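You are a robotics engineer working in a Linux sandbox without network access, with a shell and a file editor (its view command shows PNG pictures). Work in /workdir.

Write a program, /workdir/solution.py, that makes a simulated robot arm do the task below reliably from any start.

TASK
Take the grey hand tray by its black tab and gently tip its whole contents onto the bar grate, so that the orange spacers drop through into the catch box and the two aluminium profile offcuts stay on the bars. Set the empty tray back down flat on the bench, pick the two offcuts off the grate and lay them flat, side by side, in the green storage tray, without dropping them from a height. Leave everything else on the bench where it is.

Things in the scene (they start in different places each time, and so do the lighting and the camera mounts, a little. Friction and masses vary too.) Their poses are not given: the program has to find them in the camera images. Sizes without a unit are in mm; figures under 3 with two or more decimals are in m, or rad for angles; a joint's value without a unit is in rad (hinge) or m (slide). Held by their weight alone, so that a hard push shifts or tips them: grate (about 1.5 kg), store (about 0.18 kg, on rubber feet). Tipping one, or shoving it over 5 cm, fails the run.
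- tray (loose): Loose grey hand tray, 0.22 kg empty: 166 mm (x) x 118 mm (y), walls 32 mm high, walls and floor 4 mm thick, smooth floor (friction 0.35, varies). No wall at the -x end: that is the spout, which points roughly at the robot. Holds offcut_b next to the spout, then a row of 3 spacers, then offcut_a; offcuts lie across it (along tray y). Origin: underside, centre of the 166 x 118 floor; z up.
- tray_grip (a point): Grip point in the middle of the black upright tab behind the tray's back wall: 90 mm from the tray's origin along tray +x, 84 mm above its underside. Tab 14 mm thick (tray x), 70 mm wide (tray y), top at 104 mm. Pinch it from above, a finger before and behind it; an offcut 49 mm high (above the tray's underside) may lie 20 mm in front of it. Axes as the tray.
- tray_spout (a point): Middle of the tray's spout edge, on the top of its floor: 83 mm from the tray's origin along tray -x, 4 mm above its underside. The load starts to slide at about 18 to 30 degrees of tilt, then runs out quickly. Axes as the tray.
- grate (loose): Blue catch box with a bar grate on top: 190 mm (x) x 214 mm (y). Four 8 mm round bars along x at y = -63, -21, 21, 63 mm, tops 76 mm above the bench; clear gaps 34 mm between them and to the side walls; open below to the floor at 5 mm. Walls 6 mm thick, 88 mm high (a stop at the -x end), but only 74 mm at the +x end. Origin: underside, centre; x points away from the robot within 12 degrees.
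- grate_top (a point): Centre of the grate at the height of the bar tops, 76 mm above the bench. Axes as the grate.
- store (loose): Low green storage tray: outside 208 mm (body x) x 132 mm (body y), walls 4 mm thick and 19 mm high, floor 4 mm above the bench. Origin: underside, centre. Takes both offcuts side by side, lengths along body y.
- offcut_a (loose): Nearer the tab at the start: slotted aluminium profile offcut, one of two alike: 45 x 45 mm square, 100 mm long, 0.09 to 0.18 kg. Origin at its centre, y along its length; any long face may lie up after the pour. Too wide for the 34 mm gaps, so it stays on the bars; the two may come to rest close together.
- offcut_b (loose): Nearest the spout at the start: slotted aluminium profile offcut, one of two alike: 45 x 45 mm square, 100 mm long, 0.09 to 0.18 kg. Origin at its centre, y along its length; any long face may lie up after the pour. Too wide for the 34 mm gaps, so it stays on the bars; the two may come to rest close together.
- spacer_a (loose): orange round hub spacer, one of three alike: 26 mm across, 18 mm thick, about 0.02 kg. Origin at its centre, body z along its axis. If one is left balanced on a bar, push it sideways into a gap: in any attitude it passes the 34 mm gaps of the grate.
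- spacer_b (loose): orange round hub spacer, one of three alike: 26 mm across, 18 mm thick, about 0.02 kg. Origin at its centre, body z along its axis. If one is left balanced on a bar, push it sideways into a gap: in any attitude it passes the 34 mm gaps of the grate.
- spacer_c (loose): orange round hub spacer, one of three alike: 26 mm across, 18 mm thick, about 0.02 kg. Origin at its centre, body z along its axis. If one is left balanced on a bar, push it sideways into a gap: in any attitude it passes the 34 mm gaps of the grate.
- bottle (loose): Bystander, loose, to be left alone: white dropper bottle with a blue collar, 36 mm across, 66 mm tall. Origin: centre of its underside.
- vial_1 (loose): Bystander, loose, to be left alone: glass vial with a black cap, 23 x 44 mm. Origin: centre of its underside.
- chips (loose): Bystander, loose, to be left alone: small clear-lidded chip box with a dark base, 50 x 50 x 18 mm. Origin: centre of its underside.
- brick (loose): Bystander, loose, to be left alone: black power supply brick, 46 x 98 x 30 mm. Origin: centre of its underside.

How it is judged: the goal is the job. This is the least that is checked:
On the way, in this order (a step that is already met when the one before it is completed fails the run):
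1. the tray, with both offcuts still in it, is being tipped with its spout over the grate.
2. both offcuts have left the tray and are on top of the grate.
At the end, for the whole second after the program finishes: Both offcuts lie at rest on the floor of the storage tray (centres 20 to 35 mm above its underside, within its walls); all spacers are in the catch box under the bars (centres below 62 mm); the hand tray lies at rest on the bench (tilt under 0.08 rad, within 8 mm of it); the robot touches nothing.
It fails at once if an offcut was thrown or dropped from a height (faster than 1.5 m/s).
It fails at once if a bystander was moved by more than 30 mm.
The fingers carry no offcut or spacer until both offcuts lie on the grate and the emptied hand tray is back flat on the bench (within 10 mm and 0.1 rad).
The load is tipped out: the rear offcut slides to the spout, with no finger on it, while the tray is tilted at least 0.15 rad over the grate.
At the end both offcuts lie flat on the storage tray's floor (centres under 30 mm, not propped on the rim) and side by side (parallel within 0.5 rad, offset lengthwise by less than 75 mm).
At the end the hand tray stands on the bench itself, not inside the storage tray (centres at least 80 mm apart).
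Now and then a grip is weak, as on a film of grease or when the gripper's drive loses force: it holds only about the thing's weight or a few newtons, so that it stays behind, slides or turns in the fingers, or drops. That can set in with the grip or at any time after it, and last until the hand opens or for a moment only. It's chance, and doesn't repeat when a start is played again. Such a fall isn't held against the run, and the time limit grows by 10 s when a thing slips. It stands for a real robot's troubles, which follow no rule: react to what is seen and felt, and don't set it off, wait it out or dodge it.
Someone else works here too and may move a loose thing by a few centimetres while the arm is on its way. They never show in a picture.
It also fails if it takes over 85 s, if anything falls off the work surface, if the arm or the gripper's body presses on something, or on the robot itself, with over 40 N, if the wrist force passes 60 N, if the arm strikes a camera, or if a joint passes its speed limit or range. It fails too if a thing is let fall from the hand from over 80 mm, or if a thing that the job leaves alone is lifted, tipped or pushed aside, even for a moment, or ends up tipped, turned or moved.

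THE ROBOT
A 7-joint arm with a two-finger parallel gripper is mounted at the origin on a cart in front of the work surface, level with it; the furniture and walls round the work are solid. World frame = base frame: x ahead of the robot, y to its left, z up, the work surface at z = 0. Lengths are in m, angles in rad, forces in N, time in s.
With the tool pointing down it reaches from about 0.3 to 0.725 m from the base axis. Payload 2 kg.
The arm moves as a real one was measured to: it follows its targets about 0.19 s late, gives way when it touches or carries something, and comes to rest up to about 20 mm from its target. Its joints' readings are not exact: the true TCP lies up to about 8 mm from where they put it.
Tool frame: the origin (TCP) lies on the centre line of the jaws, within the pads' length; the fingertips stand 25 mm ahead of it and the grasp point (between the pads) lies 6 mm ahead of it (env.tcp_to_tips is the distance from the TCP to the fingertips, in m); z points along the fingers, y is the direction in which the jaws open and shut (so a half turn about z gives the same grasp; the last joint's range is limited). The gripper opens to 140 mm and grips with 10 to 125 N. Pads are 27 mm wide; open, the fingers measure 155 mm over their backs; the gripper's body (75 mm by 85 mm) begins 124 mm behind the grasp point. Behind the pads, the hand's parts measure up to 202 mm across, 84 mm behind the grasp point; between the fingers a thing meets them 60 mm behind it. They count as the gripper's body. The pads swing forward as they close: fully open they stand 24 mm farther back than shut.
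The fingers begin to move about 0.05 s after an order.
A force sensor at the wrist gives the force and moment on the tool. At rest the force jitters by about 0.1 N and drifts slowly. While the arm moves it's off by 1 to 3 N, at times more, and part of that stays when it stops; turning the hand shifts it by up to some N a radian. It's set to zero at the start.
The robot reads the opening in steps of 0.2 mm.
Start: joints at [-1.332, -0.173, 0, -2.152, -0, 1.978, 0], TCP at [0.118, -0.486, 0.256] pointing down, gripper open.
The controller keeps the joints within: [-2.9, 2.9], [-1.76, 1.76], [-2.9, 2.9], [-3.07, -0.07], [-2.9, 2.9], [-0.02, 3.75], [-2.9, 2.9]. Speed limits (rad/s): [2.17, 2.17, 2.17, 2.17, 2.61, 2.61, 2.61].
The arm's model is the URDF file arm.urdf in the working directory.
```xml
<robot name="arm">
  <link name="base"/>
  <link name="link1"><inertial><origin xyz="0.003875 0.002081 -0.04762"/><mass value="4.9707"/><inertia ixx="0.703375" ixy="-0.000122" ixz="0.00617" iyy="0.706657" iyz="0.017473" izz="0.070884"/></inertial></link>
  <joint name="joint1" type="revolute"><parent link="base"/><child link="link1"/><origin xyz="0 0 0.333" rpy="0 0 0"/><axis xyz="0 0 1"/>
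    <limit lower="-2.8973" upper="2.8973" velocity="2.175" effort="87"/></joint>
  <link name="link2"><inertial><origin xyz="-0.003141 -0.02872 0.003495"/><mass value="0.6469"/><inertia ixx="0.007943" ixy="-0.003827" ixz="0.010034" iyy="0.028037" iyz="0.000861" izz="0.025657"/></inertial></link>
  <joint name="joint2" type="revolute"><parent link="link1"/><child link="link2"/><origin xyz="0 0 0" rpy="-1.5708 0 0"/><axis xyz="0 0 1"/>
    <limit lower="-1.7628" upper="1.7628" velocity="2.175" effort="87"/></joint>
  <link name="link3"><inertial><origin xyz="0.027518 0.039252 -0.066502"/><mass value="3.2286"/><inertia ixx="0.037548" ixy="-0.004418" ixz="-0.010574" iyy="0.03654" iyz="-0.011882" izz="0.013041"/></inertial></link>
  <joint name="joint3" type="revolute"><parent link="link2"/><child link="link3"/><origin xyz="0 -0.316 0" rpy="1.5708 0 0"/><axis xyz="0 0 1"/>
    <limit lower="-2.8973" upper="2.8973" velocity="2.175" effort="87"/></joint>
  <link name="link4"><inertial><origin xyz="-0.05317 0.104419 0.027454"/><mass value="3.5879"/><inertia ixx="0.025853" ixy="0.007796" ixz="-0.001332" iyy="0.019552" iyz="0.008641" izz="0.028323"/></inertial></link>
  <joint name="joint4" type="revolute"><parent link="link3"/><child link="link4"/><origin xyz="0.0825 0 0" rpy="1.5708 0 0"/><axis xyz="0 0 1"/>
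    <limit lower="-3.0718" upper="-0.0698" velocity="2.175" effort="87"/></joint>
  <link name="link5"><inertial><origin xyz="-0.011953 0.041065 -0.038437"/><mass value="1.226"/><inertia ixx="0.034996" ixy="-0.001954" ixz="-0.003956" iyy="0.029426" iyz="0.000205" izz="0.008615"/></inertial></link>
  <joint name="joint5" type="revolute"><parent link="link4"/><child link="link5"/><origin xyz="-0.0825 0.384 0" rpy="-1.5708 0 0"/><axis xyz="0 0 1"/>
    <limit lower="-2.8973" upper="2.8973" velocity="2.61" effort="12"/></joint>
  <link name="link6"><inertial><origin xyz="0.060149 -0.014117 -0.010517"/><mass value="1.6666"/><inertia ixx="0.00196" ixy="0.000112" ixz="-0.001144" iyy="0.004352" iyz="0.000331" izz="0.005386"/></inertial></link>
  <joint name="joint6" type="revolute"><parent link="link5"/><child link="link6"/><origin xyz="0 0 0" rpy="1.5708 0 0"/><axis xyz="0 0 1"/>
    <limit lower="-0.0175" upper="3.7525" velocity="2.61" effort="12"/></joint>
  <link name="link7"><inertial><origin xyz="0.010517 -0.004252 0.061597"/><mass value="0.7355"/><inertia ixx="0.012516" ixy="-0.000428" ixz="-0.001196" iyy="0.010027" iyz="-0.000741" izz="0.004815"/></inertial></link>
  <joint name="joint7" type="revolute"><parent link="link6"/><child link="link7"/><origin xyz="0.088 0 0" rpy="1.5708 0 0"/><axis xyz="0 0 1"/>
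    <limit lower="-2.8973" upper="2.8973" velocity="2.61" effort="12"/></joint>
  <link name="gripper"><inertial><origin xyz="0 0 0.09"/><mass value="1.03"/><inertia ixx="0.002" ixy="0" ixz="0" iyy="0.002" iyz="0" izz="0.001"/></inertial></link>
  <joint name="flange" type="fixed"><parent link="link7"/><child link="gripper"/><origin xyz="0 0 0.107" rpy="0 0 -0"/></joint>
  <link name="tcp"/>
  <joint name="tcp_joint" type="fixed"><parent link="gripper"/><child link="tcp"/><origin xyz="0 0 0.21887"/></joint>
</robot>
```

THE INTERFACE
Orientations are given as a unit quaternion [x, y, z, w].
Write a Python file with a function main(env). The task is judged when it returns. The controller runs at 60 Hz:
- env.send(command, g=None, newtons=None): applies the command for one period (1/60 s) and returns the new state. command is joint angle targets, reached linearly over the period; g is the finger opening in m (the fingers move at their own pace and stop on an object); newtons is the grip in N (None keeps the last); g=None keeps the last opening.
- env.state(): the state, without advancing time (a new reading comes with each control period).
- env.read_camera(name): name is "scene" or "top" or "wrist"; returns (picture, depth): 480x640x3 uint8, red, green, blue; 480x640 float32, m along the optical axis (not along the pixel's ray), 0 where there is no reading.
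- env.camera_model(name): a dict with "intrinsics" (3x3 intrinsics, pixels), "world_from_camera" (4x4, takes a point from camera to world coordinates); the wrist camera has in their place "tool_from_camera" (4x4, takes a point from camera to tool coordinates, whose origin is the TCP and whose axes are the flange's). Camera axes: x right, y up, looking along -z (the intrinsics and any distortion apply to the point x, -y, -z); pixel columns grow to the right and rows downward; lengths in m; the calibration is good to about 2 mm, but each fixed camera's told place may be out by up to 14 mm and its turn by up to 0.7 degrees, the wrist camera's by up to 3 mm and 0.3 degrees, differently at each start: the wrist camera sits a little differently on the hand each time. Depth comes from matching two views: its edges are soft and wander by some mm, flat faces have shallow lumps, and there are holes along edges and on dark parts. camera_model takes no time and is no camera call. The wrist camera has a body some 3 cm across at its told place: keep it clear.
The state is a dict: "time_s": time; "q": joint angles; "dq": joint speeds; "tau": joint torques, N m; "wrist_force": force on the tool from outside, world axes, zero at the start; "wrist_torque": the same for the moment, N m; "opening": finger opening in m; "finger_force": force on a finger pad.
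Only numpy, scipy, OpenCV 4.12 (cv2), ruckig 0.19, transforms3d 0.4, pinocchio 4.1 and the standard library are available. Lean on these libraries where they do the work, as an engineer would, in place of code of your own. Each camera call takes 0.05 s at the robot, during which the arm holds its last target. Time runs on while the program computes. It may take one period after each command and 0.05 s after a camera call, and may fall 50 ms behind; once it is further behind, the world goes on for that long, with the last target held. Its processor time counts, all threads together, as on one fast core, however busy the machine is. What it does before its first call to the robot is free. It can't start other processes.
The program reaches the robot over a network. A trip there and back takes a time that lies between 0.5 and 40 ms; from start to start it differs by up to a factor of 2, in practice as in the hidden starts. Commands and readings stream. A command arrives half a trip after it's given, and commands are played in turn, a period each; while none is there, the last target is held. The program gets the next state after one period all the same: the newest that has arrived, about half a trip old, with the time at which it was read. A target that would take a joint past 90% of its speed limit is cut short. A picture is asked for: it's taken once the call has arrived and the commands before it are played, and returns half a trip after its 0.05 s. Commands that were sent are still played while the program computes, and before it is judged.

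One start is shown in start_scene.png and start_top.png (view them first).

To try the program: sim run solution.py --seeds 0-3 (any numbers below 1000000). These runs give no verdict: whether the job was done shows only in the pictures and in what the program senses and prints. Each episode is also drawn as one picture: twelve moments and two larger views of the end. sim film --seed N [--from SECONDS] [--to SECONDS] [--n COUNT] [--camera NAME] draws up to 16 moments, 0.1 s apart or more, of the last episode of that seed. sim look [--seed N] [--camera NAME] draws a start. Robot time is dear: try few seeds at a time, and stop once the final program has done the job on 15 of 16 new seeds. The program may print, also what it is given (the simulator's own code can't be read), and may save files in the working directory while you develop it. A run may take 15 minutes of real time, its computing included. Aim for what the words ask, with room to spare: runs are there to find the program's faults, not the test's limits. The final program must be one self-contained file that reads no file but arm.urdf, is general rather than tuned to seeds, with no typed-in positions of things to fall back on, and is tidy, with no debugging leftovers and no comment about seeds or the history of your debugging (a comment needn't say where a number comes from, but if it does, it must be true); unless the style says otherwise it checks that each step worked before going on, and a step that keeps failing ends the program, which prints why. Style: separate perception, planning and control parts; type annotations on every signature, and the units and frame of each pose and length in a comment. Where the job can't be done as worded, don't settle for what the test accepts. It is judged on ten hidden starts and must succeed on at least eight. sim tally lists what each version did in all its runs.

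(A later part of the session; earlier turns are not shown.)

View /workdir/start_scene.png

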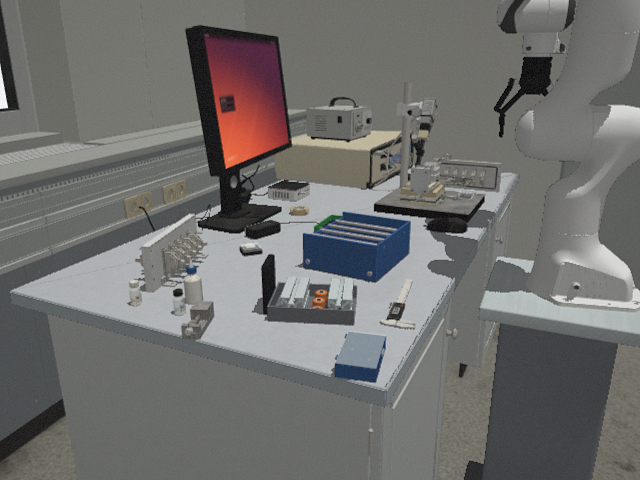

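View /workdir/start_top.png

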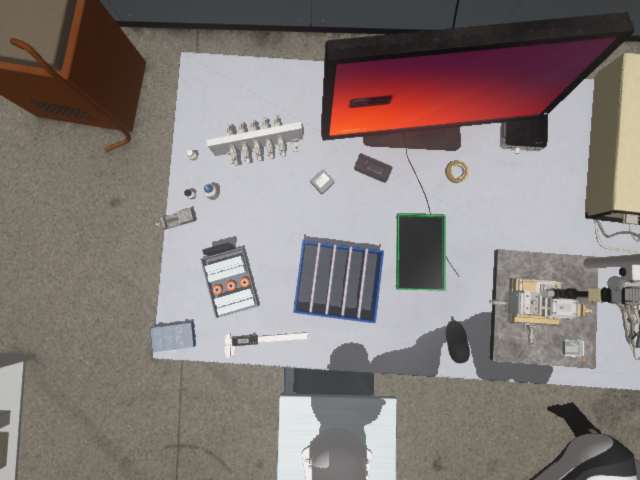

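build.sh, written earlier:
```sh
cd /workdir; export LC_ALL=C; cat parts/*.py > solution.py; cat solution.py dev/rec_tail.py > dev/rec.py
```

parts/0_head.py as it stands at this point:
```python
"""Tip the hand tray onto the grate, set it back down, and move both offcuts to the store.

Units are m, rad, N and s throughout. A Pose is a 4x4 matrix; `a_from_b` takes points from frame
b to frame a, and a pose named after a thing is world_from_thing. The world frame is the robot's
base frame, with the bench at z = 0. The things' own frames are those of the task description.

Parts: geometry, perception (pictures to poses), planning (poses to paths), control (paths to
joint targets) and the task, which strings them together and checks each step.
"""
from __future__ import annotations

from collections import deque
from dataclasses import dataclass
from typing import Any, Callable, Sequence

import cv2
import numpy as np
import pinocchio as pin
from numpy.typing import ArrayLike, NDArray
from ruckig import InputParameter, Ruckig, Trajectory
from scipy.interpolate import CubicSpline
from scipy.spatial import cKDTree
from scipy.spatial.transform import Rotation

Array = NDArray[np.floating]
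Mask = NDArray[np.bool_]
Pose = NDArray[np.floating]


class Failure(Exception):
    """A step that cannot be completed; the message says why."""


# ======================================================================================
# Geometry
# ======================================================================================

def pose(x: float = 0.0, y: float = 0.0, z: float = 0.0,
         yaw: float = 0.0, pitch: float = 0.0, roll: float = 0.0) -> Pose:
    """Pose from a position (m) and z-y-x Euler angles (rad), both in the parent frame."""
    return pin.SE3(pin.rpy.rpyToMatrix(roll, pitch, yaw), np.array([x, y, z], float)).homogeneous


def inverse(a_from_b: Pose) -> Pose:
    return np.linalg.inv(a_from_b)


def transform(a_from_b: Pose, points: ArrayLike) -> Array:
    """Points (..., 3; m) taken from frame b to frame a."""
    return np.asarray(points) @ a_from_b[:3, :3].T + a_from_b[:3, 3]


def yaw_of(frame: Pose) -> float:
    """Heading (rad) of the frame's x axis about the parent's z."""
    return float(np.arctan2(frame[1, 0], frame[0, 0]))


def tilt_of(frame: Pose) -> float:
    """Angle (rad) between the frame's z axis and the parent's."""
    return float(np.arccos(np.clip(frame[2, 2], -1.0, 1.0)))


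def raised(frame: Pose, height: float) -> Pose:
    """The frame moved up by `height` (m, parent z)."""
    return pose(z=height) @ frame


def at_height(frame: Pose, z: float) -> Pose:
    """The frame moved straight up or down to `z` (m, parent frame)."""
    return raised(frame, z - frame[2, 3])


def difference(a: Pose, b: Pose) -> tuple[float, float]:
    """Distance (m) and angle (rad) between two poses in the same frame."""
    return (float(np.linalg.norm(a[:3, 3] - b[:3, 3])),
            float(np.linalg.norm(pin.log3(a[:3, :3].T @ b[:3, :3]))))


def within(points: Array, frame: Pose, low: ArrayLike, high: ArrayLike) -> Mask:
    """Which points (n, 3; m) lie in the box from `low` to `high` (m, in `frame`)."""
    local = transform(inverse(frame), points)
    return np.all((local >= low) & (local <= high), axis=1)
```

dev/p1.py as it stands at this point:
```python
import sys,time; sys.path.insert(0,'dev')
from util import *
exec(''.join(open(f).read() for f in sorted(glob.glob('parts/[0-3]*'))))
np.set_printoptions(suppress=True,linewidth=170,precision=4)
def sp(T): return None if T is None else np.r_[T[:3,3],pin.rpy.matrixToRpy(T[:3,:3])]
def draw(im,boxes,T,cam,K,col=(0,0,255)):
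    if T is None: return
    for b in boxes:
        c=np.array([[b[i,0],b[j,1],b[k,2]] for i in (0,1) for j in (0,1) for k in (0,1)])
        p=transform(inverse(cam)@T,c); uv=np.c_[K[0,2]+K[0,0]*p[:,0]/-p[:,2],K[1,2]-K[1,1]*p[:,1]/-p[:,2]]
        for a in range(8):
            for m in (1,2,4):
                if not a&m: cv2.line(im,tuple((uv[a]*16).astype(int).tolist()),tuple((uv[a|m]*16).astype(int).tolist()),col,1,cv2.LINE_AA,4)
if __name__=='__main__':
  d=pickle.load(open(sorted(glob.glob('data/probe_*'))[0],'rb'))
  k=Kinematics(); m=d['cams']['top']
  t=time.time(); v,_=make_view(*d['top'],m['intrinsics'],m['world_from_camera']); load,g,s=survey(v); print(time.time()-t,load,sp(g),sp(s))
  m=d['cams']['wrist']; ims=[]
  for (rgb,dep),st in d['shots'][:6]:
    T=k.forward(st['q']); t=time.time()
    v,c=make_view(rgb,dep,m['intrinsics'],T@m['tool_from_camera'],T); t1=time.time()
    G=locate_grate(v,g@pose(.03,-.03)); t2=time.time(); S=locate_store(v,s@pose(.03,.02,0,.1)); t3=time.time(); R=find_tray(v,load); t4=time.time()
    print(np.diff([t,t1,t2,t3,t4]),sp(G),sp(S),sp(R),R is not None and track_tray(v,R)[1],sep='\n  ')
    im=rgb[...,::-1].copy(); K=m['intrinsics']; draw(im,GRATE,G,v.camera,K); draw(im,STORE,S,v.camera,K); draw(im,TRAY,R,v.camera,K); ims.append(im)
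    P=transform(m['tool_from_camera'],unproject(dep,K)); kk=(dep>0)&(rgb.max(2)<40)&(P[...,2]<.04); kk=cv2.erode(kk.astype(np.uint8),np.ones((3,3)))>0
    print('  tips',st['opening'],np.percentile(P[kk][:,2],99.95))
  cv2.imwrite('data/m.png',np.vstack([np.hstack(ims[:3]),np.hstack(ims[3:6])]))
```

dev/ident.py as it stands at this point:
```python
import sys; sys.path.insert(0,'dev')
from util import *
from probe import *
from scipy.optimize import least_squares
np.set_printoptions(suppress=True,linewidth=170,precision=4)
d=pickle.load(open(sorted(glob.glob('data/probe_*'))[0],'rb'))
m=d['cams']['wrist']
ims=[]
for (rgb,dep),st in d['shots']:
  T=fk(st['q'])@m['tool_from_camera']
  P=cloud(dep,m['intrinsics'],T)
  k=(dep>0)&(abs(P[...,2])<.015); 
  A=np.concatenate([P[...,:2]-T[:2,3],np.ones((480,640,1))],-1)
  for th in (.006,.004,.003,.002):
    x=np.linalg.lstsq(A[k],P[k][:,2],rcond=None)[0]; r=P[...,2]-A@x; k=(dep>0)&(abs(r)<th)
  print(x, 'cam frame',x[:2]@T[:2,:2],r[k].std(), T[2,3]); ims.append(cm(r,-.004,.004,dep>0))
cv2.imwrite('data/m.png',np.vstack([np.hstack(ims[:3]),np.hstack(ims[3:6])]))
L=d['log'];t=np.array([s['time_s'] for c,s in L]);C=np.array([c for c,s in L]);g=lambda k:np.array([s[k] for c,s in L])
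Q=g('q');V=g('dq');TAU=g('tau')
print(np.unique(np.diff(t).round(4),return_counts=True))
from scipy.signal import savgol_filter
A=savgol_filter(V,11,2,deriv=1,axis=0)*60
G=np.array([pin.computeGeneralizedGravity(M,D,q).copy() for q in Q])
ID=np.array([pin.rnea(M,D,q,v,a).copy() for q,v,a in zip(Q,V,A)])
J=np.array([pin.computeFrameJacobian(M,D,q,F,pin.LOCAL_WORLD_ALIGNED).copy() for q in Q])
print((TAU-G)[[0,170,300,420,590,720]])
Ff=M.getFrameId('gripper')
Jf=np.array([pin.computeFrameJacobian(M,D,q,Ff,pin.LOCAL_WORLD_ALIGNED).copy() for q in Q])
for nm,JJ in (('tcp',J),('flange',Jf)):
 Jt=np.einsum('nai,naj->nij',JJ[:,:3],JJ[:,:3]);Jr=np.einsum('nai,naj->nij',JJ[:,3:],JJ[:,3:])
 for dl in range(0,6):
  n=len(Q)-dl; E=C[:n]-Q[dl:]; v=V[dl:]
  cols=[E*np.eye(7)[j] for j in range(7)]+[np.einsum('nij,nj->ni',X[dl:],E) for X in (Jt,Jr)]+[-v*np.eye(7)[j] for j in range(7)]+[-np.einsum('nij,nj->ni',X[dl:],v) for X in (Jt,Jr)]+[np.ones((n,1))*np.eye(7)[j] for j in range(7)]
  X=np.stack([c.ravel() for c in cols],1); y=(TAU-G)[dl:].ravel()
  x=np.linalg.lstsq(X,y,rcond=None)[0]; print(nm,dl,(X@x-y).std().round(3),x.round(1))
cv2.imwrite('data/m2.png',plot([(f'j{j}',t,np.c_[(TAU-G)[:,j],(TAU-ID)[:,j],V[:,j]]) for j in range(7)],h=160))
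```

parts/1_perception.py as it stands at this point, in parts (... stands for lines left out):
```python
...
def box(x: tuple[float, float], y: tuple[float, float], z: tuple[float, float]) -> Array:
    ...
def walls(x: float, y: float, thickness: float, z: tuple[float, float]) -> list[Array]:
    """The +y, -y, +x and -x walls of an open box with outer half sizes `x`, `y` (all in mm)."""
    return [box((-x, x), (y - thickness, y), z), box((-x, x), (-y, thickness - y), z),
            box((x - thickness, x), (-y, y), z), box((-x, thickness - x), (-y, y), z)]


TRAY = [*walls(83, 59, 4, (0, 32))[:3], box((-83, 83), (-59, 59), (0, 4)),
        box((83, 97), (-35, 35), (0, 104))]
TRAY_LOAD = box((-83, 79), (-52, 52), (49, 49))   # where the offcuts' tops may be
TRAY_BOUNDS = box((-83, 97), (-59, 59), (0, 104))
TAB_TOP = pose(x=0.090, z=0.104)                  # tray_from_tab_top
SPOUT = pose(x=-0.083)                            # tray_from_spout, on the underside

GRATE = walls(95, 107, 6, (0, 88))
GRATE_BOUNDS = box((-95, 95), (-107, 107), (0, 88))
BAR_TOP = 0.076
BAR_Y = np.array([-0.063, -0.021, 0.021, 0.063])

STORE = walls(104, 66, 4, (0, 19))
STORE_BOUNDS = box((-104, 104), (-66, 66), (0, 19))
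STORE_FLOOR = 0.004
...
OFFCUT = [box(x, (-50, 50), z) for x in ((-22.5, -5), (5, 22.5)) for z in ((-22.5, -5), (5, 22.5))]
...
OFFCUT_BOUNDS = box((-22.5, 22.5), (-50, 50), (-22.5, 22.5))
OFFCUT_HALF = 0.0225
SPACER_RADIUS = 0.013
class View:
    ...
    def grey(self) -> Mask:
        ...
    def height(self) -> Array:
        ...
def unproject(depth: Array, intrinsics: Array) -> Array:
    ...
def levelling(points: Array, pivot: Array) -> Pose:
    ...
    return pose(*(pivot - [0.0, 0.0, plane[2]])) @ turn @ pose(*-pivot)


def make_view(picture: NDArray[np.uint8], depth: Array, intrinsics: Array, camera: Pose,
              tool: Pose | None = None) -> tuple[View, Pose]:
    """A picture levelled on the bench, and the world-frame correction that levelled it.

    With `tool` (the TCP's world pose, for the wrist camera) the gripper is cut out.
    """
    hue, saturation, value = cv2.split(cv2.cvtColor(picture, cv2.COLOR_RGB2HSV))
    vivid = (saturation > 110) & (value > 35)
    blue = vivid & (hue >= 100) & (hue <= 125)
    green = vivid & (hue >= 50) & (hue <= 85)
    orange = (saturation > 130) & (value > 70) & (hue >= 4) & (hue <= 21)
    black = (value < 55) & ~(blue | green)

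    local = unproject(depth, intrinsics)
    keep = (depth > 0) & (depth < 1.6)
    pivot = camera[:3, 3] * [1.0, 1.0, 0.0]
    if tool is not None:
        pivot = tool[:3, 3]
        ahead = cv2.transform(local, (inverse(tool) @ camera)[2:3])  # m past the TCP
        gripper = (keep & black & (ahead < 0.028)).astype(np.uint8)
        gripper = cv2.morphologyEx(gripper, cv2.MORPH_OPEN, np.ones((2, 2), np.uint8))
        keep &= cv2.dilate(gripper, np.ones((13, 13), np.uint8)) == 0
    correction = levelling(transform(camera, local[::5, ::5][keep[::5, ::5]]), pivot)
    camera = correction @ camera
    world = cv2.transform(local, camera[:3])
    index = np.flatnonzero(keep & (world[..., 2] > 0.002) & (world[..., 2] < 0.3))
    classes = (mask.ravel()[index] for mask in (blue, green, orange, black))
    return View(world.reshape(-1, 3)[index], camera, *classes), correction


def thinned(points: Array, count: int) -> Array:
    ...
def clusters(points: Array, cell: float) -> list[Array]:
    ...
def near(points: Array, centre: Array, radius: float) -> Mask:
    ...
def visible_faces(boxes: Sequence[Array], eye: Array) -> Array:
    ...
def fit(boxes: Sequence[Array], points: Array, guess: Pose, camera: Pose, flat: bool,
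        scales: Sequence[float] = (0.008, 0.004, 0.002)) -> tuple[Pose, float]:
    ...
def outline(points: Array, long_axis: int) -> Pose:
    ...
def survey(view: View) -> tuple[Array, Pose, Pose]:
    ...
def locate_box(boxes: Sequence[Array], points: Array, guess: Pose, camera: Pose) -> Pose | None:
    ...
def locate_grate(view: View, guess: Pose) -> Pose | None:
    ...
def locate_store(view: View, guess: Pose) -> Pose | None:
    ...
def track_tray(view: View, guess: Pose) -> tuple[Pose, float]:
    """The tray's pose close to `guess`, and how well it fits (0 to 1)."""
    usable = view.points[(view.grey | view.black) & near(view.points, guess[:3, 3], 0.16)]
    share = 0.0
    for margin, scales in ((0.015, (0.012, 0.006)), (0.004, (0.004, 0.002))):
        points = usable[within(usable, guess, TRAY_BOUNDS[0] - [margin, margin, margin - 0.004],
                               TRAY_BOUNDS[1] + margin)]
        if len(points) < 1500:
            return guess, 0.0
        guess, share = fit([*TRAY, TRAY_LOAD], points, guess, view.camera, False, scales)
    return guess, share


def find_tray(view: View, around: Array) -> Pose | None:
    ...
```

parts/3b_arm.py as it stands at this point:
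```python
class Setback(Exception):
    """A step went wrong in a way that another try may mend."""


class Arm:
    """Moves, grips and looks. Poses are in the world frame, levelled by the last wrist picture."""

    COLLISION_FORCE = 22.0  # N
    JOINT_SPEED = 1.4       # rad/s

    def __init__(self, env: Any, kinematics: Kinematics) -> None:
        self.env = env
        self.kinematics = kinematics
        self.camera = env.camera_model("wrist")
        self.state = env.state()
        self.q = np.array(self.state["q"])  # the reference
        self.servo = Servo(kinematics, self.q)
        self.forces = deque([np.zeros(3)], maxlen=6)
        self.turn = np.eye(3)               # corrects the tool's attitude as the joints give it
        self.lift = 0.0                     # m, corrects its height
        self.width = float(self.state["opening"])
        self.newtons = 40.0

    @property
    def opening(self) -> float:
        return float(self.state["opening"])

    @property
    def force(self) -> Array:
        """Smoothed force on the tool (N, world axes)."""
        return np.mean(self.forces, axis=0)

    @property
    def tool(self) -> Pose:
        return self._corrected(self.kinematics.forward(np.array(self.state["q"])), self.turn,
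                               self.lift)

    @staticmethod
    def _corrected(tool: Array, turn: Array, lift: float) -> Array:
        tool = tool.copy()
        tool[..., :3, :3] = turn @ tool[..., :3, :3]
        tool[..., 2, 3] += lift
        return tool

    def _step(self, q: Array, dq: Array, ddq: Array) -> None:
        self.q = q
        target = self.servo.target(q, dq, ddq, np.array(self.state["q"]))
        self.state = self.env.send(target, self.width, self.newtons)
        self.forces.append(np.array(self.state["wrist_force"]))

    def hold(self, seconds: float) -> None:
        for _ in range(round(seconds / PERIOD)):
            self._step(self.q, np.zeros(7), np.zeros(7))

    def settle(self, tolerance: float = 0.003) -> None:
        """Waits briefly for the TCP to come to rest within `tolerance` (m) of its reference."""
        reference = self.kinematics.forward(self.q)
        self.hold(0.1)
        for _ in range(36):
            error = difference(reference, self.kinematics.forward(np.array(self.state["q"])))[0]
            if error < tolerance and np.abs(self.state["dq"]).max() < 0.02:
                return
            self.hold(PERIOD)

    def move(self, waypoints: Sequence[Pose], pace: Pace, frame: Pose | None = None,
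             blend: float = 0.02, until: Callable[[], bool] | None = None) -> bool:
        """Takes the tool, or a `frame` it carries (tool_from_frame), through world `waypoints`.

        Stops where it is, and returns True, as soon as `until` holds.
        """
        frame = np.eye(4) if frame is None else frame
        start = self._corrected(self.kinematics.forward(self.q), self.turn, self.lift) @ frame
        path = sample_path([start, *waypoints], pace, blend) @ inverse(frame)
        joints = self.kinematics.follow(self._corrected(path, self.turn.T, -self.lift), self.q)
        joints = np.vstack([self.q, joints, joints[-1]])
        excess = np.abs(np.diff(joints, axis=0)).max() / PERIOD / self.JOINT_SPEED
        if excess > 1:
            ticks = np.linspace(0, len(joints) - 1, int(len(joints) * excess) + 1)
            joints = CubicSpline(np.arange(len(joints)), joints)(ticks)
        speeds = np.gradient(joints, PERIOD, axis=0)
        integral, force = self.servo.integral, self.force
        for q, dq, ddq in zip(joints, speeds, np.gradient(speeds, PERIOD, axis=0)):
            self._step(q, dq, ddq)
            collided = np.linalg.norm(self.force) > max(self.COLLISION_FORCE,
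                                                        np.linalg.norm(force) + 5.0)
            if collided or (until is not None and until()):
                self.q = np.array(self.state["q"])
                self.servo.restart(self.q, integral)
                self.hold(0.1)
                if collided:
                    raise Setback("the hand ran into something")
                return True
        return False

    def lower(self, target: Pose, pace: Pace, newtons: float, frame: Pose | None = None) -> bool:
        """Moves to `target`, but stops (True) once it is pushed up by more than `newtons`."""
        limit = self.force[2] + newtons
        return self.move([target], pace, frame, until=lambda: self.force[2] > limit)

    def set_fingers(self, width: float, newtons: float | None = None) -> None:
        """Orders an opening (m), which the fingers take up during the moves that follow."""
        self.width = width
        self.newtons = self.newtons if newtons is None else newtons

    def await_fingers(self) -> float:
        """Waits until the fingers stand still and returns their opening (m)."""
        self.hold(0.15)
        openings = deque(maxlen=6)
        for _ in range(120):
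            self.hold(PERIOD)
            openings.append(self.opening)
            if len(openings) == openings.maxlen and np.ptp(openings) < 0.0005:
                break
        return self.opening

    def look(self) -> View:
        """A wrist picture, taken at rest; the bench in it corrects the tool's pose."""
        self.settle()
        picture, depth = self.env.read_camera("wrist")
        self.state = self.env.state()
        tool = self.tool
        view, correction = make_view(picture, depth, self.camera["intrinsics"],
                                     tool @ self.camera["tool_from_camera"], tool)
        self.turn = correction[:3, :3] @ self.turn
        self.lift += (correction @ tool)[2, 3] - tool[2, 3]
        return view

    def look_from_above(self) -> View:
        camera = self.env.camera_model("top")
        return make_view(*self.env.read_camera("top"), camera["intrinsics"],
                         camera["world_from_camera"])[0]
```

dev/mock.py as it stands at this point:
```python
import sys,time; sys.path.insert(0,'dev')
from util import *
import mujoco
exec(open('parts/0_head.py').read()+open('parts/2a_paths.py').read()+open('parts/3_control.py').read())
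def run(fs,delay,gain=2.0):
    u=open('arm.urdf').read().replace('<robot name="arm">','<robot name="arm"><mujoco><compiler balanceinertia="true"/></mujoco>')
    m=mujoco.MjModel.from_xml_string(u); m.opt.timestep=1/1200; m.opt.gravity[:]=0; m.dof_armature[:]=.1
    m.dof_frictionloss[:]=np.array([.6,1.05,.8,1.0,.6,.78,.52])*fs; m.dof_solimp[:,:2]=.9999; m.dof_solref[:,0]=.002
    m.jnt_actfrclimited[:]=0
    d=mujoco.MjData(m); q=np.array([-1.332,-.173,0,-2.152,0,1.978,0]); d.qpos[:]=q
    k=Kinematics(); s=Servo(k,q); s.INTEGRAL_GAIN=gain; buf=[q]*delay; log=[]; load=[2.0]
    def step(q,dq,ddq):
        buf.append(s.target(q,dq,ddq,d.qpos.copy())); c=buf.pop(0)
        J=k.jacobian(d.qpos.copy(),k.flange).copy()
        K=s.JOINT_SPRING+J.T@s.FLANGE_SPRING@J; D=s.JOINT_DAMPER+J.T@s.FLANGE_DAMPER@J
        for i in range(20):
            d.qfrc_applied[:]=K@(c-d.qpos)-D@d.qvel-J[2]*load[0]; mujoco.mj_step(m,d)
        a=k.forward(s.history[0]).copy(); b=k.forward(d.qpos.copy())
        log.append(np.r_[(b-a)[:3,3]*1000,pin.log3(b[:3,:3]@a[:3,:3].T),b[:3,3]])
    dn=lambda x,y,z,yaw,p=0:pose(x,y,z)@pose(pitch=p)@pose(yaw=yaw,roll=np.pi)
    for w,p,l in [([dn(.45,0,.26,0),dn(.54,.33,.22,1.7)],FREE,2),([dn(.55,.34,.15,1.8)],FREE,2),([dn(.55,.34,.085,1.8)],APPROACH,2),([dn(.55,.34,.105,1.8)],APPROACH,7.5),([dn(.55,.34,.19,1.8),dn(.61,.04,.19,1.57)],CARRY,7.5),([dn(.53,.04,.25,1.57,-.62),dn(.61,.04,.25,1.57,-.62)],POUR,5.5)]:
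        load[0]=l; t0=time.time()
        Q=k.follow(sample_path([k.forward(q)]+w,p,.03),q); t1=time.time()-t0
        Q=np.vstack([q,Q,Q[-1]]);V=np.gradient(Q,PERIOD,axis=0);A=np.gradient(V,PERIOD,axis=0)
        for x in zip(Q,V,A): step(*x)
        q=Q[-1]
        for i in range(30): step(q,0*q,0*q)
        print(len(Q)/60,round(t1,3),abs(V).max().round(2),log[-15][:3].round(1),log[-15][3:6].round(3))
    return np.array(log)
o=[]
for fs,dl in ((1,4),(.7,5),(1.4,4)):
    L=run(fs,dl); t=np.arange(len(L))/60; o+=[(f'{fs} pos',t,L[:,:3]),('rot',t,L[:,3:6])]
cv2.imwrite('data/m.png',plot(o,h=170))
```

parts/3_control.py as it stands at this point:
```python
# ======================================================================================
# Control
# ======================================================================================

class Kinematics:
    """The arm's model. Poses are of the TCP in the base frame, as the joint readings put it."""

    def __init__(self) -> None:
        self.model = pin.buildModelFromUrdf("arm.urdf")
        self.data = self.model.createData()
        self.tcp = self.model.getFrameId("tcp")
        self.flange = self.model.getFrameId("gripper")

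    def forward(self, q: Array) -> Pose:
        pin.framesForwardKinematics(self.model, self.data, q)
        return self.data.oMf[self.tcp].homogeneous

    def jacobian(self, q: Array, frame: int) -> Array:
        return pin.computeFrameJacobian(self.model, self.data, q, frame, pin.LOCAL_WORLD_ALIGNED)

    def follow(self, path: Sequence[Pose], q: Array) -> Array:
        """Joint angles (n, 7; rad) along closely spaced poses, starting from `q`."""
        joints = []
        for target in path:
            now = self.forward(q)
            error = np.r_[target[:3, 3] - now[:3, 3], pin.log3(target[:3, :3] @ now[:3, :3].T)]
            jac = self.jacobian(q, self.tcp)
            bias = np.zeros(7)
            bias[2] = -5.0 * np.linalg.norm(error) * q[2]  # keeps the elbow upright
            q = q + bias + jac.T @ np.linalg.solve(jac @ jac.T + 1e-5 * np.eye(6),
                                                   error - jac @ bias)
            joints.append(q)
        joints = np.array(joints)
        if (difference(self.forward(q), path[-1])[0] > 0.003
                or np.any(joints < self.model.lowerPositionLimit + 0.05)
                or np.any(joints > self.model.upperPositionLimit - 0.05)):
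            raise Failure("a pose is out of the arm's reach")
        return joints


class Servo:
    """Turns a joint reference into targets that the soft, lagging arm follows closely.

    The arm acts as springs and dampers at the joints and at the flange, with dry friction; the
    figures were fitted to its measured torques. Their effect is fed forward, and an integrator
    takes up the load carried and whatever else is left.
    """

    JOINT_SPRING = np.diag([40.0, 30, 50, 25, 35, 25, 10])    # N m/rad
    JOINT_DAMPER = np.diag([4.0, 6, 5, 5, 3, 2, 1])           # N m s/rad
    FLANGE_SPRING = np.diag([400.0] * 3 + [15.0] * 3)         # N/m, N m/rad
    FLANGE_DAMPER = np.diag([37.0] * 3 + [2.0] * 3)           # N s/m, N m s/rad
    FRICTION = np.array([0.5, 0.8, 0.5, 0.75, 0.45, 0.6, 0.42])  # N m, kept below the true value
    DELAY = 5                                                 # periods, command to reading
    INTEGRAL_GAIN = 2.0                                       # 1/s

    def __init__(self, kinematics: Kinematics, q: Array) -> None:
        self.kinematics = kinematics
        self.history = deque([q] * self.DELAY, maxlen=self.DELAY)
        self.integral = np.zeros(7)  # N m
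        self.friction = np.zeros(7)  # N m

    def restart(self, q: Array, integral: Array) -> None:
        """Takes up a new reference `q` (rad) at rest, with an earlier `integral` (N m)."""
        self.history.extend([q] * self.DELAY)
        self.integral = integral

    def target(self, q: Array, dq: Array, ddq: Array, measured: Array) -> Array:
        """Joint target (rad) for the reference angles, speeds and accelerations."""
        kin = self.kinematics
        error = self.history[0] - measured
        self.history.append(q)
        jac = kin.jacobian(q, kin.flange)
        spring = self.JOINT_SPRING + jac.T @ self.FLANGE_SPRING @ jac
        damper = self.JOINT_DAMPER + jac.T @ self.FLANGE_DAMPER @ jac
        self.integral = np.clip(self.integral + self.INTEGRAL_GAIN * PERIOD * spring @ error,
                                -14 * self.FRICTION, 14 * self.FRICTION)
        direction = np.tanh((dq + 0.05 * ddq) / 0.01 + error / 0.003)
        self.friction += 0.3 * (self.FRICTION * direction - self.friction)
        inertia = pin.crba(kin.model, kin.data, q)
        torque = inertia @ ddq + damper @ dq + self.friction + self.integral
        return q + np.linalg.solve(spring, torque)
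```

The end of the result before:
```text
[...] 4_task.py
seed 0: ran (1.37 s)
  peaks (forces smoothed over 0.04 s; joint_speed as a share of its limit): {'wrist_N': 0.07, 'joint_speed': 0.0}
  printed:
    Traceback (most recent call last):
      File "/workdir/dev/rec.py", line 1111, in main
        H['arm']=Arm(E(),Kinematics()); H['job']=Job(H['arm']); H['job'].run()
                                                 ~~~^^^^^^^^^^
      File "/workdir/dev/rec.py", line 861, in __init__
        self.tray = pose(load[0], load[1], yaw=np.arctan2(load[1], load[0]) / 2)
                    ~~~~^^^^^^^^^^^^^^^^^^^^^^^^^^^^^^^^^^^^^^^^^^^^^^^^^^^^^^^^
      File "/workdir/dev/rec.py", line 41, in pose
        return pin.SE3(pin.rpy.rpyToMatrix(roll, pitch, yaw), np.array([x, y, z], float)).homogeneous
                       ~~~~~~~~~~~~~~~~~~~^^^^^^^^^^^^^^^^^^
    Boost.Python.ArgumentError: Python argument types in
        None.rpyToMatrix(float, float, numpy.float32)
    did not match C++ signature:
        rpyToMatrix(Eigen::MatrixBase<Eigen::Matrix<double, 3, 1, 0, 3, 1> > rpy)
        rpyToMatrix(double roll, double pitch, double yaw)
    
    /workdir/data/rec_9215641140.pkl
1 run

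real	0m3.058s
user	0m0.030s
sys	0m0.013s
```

```bash
cd /workdir; sed -i 's/    return pin.SE3(pin.rpy.rpyToMatrix(roll, pitch, yaw), np.array(\[x, y, z\], float)).homogeneous/    turn = pin.rpy.rpyToMatrix(np.array([roll, pitch, yaw], float))\n    return pin.SE3(turn, np.array([x, y, z], float)).homogeneous/' parts/0_head.py; sh dev/build.sh; time sim run dev/rec.py --seeds 0
```

```text
seed 0: ran (7.85 s, 0.17 s of it while the program computed)
  peaks (forces smoothed over 0.04 s; joint_speed as a share of its limit): {'wrist_N': 2.6, 'joint_speed': 0.59}
  printed:
      6.5 s  emptying the tray: the tray has moved
    Stopped: no recovery yet
    /workdir/data/rec_9215660079.pkl
seed 0 drawn, picture: /workdir/pics/film_5_0.png
1 run

real	0m18.558s
user	0m0.029s
sys	0m0.012s
```

```bash
cd /workdir; cat > dev/show.py <<'E'
import sys,time,os; sys.path.insert(0,'dev')
from p1 import *
def load(a):
    fs=sorted(glob.glob('data/rec_*'),key=os.path.getmtime)
    return pickle.load(open(fs[int(a)] if a.lstrip('-').isdigit() and abs(int(a))<500 else [f for f in fs if a in f][0],'rb'))
def view(R,s):
    m=R['cams']['wrist']; T=s['tool']
    return make_view(s['rgb'],s['dep'],m['intrinsics'],T@m['tool_from_camera'],T)[0]
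if __name__=='__main__':
  R=load(sys.argv[1]); ims=[]; K=R['cams']['wrist']['intrinsics']
  S=[s for s in R['shots'] if s['name']=='wrist']
  sel=eval(sys.argv[2]) if len(sys.argv)>2 else range(len(S))
  for i in sel:
    if i>=len(S): break
    s=S[i]; v=view(R,s); g,st,tr=s['known']; G=locate_grate(v,g); St=locate_store(v,st); T,sh=track_tray(v,tr)
    O=find_offcuts(v,g if G is None else G,st if St is None else St,tr)
    print(i,round(s['st']['time_s'],1),'tray',sp(T),round(sh,2),'inhand',sp(inverse(TAB_GRASP)@inverse(T)@s['tool']) if sh>0 else '', 'grate',sp(G)[[0,1,5]] if G is not None else '')
    for o in O: print('     off',sp(o))
    im=s['rgb'][...,::-1].copy(); draw(im,GRATE[:],G,v.camera,K,(0,255,255)); draw(im,STORE,St,v.camera,K,(0,255,255))
    if sh>0: draw(im,TRAY,T,v.camera,K)
    for o in O: draw(im,[OFFCUT_BOUNDS],o,v.camera,K,(255,0,255))
    cv2.putText(im,f"{i} t={s['st']['time_s']:.1f}",(5,25),0,.8,(0,0,255),2); ims.append(im[:400,70:570] if len(sel)>6 else im)
    if len(sel)>6: cv2.putText(ims[-1],f"{i} t={s['st']['time_s']:.1f}",(5,55),0,.8,(0,0,255),2)
  n=4 if len(sel)>6 else 3
  while len(ims)%n: ims.append(ims[0]*0)
  cv2.imwrite('data/m.png',np.vstack([np.hstack(ims[i:i+n]) for i in range(0,len(ims),n)]))
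  L=R['log'];t=np.array([l[1]['time_s'] for l in L]);g=lambda k:np.array([l[1][k] for l in L]); k=Kinematics()
  P=np.array([k.forward(q).copy() for q in g('q')]); Pr=np.array([k.forward(l[2]).copy() for l in L]); Pr=np.concatenate([Pr[:1].repeat(5,0),Pr[:-5]])
  cv2.imwrite('data/m2.png',plot([('pos',t,P[:,:3,3]),('err mm',t,(P-Pr)[:,:3,3]*1000),('rot err',t,[pin.log3(a[:3,:3]@b[:3,:3].T) for a,b in zip(P,Pr)]),('F',t,g('wrist_force')),('M',t,g('wrist_torque')),('open',t,g('opening')),('ff',t,g('finger_force'))],w=1800,h=170))
E
python dev/show.py -1
```

View /workdir/data/m.png

View /workdir/data/m2.png

```text
0 4.1 tray [ 0.4662  0.3274 -0.0001 -0.0019 -0.0022 -0.0119] 0.6 inhand [ 0.0283 -0.0245 -0.1277  0.0014  0.0028 -0.3267] grate [ 0.487   0.0144 -0.2092]
1 5.3 tray [ 0.4671  0.3289 -0.      0.0003 -0.0021 -0.0118] 0.67 inhand [-0.0029  0.0003 -0.0597  0.0027 -0.0049  0.0069] grate [ 0.4847  0.017  -0.1971]
2 6.5 tray [ 0.4534  0.3296 -0.     -0.0021 -0.0012 -0.0124] 0.61 inhand [-0.0007  0.0148  0.0024 -0.0005  0.0003  0.0017] grate
```

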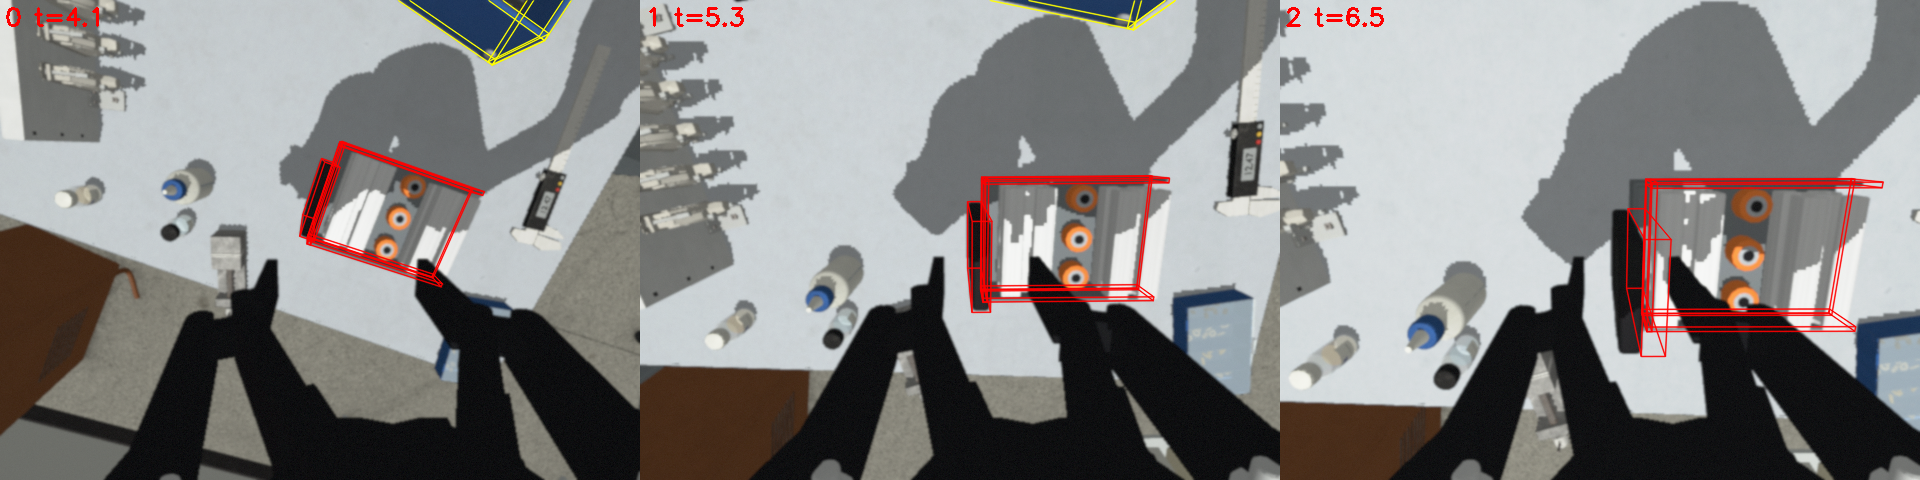

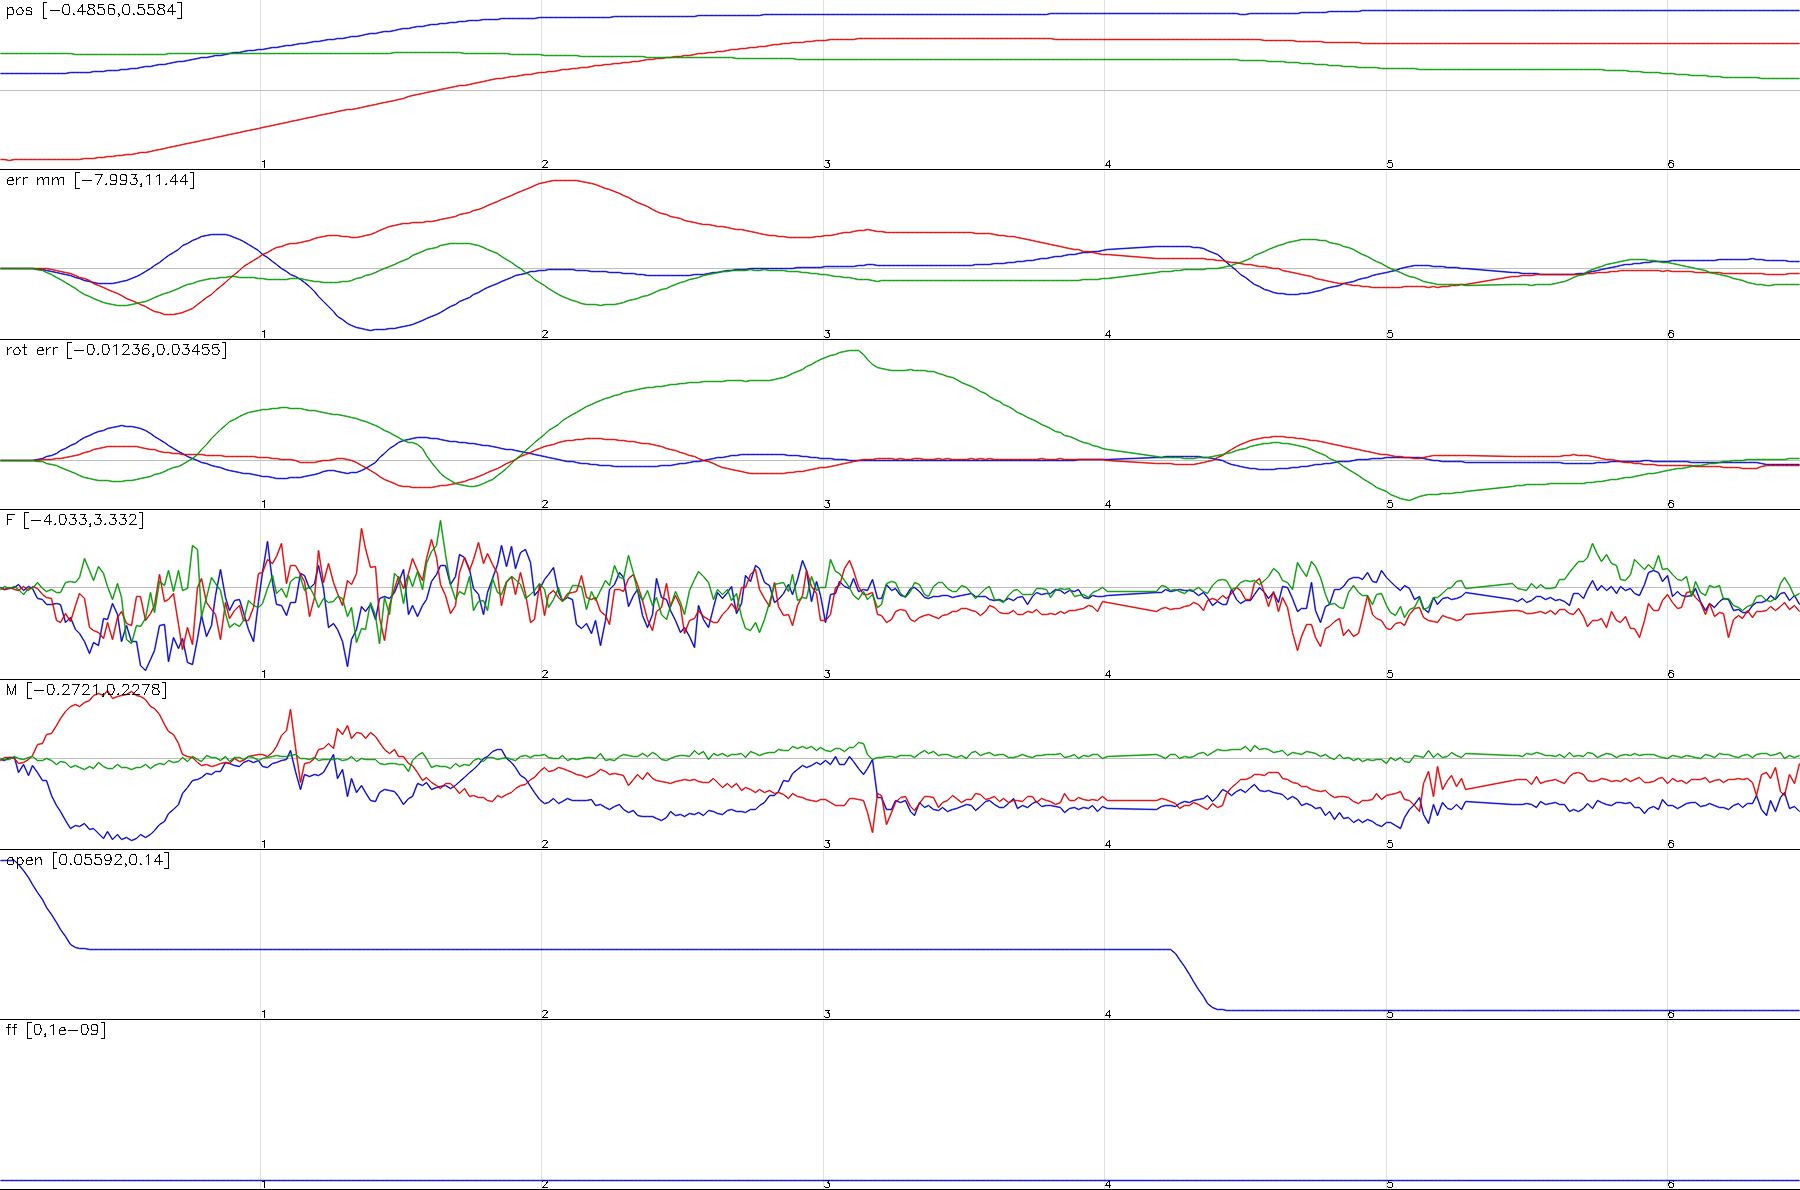

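```bash
cd /workdir; python - <<'E'
import re
def sub(p,a,b):
    s=open(p).read(); assert a in s,(p,a); open(p,'w').write(s.replace(a,b))
p='parts/1_perception.py'
sub(p,'''              tool: Pose | None = None) -> tuple[View, Pose]:''','''              tool: Pose | None = None, opening: float = 0.0) -> tuple[View, Pose]:''')
sub(p,'''With `tool` (the TCP's world pose, for the wrist camera) the gripper is cut out.''','''For the wrist camera, `tool` (the TCP's world pose) and `opening` (m) cut the gripper out.''')
sub(p,'''        ahead = cv2.transform(local, (inverse(tool) @ camera)[2:3])  # m past the TCP
        gripper = (keep & black & (ahead < 0.028)).astype(np.uint8)
''','''        x, y, z = cv2.split(cv2.transform(local, (inverse(tool) @ camera)[:3]))
        in_jaws = (z > -0.035) & ((np.abs(y) < opening / 2 - 0.005) | (x < -0.021))
        gripper = (keep & black & (z < 0.028) & ~in_jaws).astype(np.uint8)
''')
sub(p,'''    for margin, scales in ((0.015, (0.012, 0.006)), (0.004, (0.004, 0.002))):
        points = usable[within(usable, guess, TRAY_BOUNDS[0] - [margin, margin, margin - 0.004],
                               TRAY_BOUNDS[1] + margin)]
        if len(points) < 1500:
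            return guess, 0.0
        guess, share = fit([*TRAY, TRAY_LOAD], points, guess, view.camera, False, scales)
''','''    for margin, scale in ((0.018, 0.010), (0.010, 0.005), (0.004, 0.003), (0.004, 0.002)):
        points = usable[within(usable, guess, TRAY_BOUNDS[0] - [margin, margin, margin - 0.004],
                               TRAY_BOUNDS[1] + margin)]
        points = points[~within(points, guess, *TRAY_LOAD_SIDES)]
        if len(points) < 250:
            return guess, 0.0
        guess, share = fit([*TRAY, TRAY_LOAD_TOP], points, guess, view.camera, False, (scale,))
''')
sub(p,'''    usable = view.points[(view.grey | view.black) & near(view.points, guess[:3, 3], 0.16)]
''','''    usable = view.points[(view.grey | view.black) & near(view.points, guess[:3, 3], 0.14)][::4]
''')
sub(p,'''TRAY_LOAD = box((-83, 79), (-52, 52), (49, 49))   # where the offcuts' tops may be
''','''TRAY_LOAD_TOP = box((-83, 68), (-52, 52), (49, 49))    # where the offcuts' tops may be
TRAY_LOAD_SIDES = box((-95, 70), (-51, 51), (10, 44))  # where the rest of the load may be
''')
sub(p,'''TRAY_BOUNDS = box((-83, 97), (-59, 59), (0, 104))
TAB_TOP = pose(x=0.090, z=0.104)                  # tray_from_tab_top
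SPOUT = pose(x=-0.083)                            # tray_from_spout, on the underside''','''TRAY_BOUNDS = box((-83, 97), (-59, 59), (0, 104))
TAB_TOP = pose(x=0.090, z=0.104)  # tray_from_tab_top
SPOUT = pose(x=-0.083)            # tray_from_spout, on the underside''')
sub('parts/3b_arm.py','''self.camera["tool_from_camera"], tool)''','''self.camera["tool_from_camera"], tool, self.opening)''')
sub('parts/3_control.py','''        self.integral = np.clip(self.integral + self.INTEGRAL_GAIN * PERIOD * spring @ error,
''','''        gain = self.INTEGRAL_GAIN / (1 + dq @ dq / 0.2)  # at speed, the error is mostly lag
        self.integral = np.clip(self.integral + gain * PERIOD * spring @ error,
''')
sub('dev/show.py',"T@m['tool_from_camera'],T)","T@m['tool_from_camera'],T,s['st']['opening'])")
E
python dev/show.py -1; python - <<'E'
import sys; sys.path.insert(0,'dev')
from show import *
R=load('-1'); S=[s for s in R['shots'] if s['name']=='wrist']
rng=np.random.default_rng(0)
for s in S:
  v=view(R,s); T0=find_tray(v,s['known'][2][:3,3]); print(sp(T0))
  for i in range(6):
    d=rng.normal(size=6)*[.008,.008,.008,.06,.06,.06]; t=time.time()
    T,sh=track_tray(v,T0@pose(*d)); print('  ',d,np.round(difference(T,T0),4),round(sh,2),round(time.time()-t,3))
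E
```

```text
0 4.1 tray [ 0.4667  0.3272  0.      0.0029 -0.0004 -0.0142] 0.84 inhand [ 0.0296 -0.0255 -0.1275  0.0013 -0.0023 -0.329 ] grate [ 0.487   0.0144 -0.2092]
1 5.3 tray [ 0.4674  0.3294 -0.0001  0.0005 -0.0008 -0.014 ] 0.85 inhand [-0.0032 -0.0001 -0.0598  0.0014 -0.0051  0.0047] grate [ 0.4847  0.017  -0.1971]
2 6.5 tray [ 0.4673  0.3293 -0.0001 -0.002  -0.0001 -0.0138] 0.86 inhand [-0.0005  0.0008  0.0022 -0.0016  0.0003  0.0004] grate 
[ 0.4666  0.3272 -0.0001 -0.0025 -0.0009 -0.0162]
   [ 0.001  -0.0011  0.0051  0.0063 -0.0321  0.0217] [0.0001 0.0048] 0.83 0.015
   [ 0.0104  0.0076 -0.0056 -0.0759 -0.0374  0.0025] [0.0001 0.0032] 0.86 0.019
   [-0.0186 -0.0018 -0.01   -0.0439 -0.0327 -0.019 ] [0.0005 0.0069] 0.84 0.018
   [ 0.0033  0.0083 -0.001   0.082  -0.0399  0.0211] [0.0002 0.0087] 0.84 0.018
   [ 0.0072  0.0008 -0.0059 -0.0553 -0.0275  0.0132] [0.0003 0.0042] 0.84 0.018
   [-0.0081 -0.0017 -0.0013  0.0325  0.0129  0.0213] [0.0004 0.0065] 0.85 0.019
[ 0.4673  0.3291 -0.0001 -0.0006 -0.0017 -0.0139]
   [-0.0052 -0.001   0.0063  0.0896 -0.0755  0.0908] [0.0001 0.0022] 0.86 0.012
   [ 0.0108  0.0063  0.0021 -0.0188  0.0875  0.1176] [0.0002 0.0009] 0.86 0.012
   [ 0.0144  0.0105  0.0029 -0.0725 -0.0003  0.0394] [0.0001 0.0009] 0.87 0.014
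   [-0.0103  0.0032  0.0034  0.0418 -0.071  -0.0397] [0.0001 0.0032] 0.85 0.013
   [-0.0035 -0.0094  0.0139 -0.0298  0.0197 -0.0155] [0.0002 0.005 ] 0.88 0.014
   [ 0.0127  0.0106  0.0051 -0.1322  0.0031  0.041 ] [0.0002 0.0021] 0.86 0.015
[ 0.4672  0.3294 -0.0001  0.0005 -0.0018 -0.0156]
   [ 0.008  -0.0049  0.0146 -0.0792 -0.0397  0.0561] [0.0002 0.0052] 0.88 0.014
   [ 0.0004  0.016   0.0015 -0.038  -0.0227 -0.0655] [0.0001 0.0019] 0.88 0.014
   [-0.0102  0.005   0.0046  0.0777 -0.0453  0.1013] [0.0004 0.0053] 0.87 0.015
   [-0.0023  0.0126 -0.0035 -0.0441  0.015   0.0619] [0.0002 0.0035] 0.86 0.017
   [ 0.0013 -0.0047 -0.0107 -0.0841  0.0302  0.0594] [0.0003 0.0057] 0.86 0.017
   [-0.0013 -0.0086  0.007  -0.0768 -0.0428  0.0373] [0.0002 0.0044] 0.87 0.021
```

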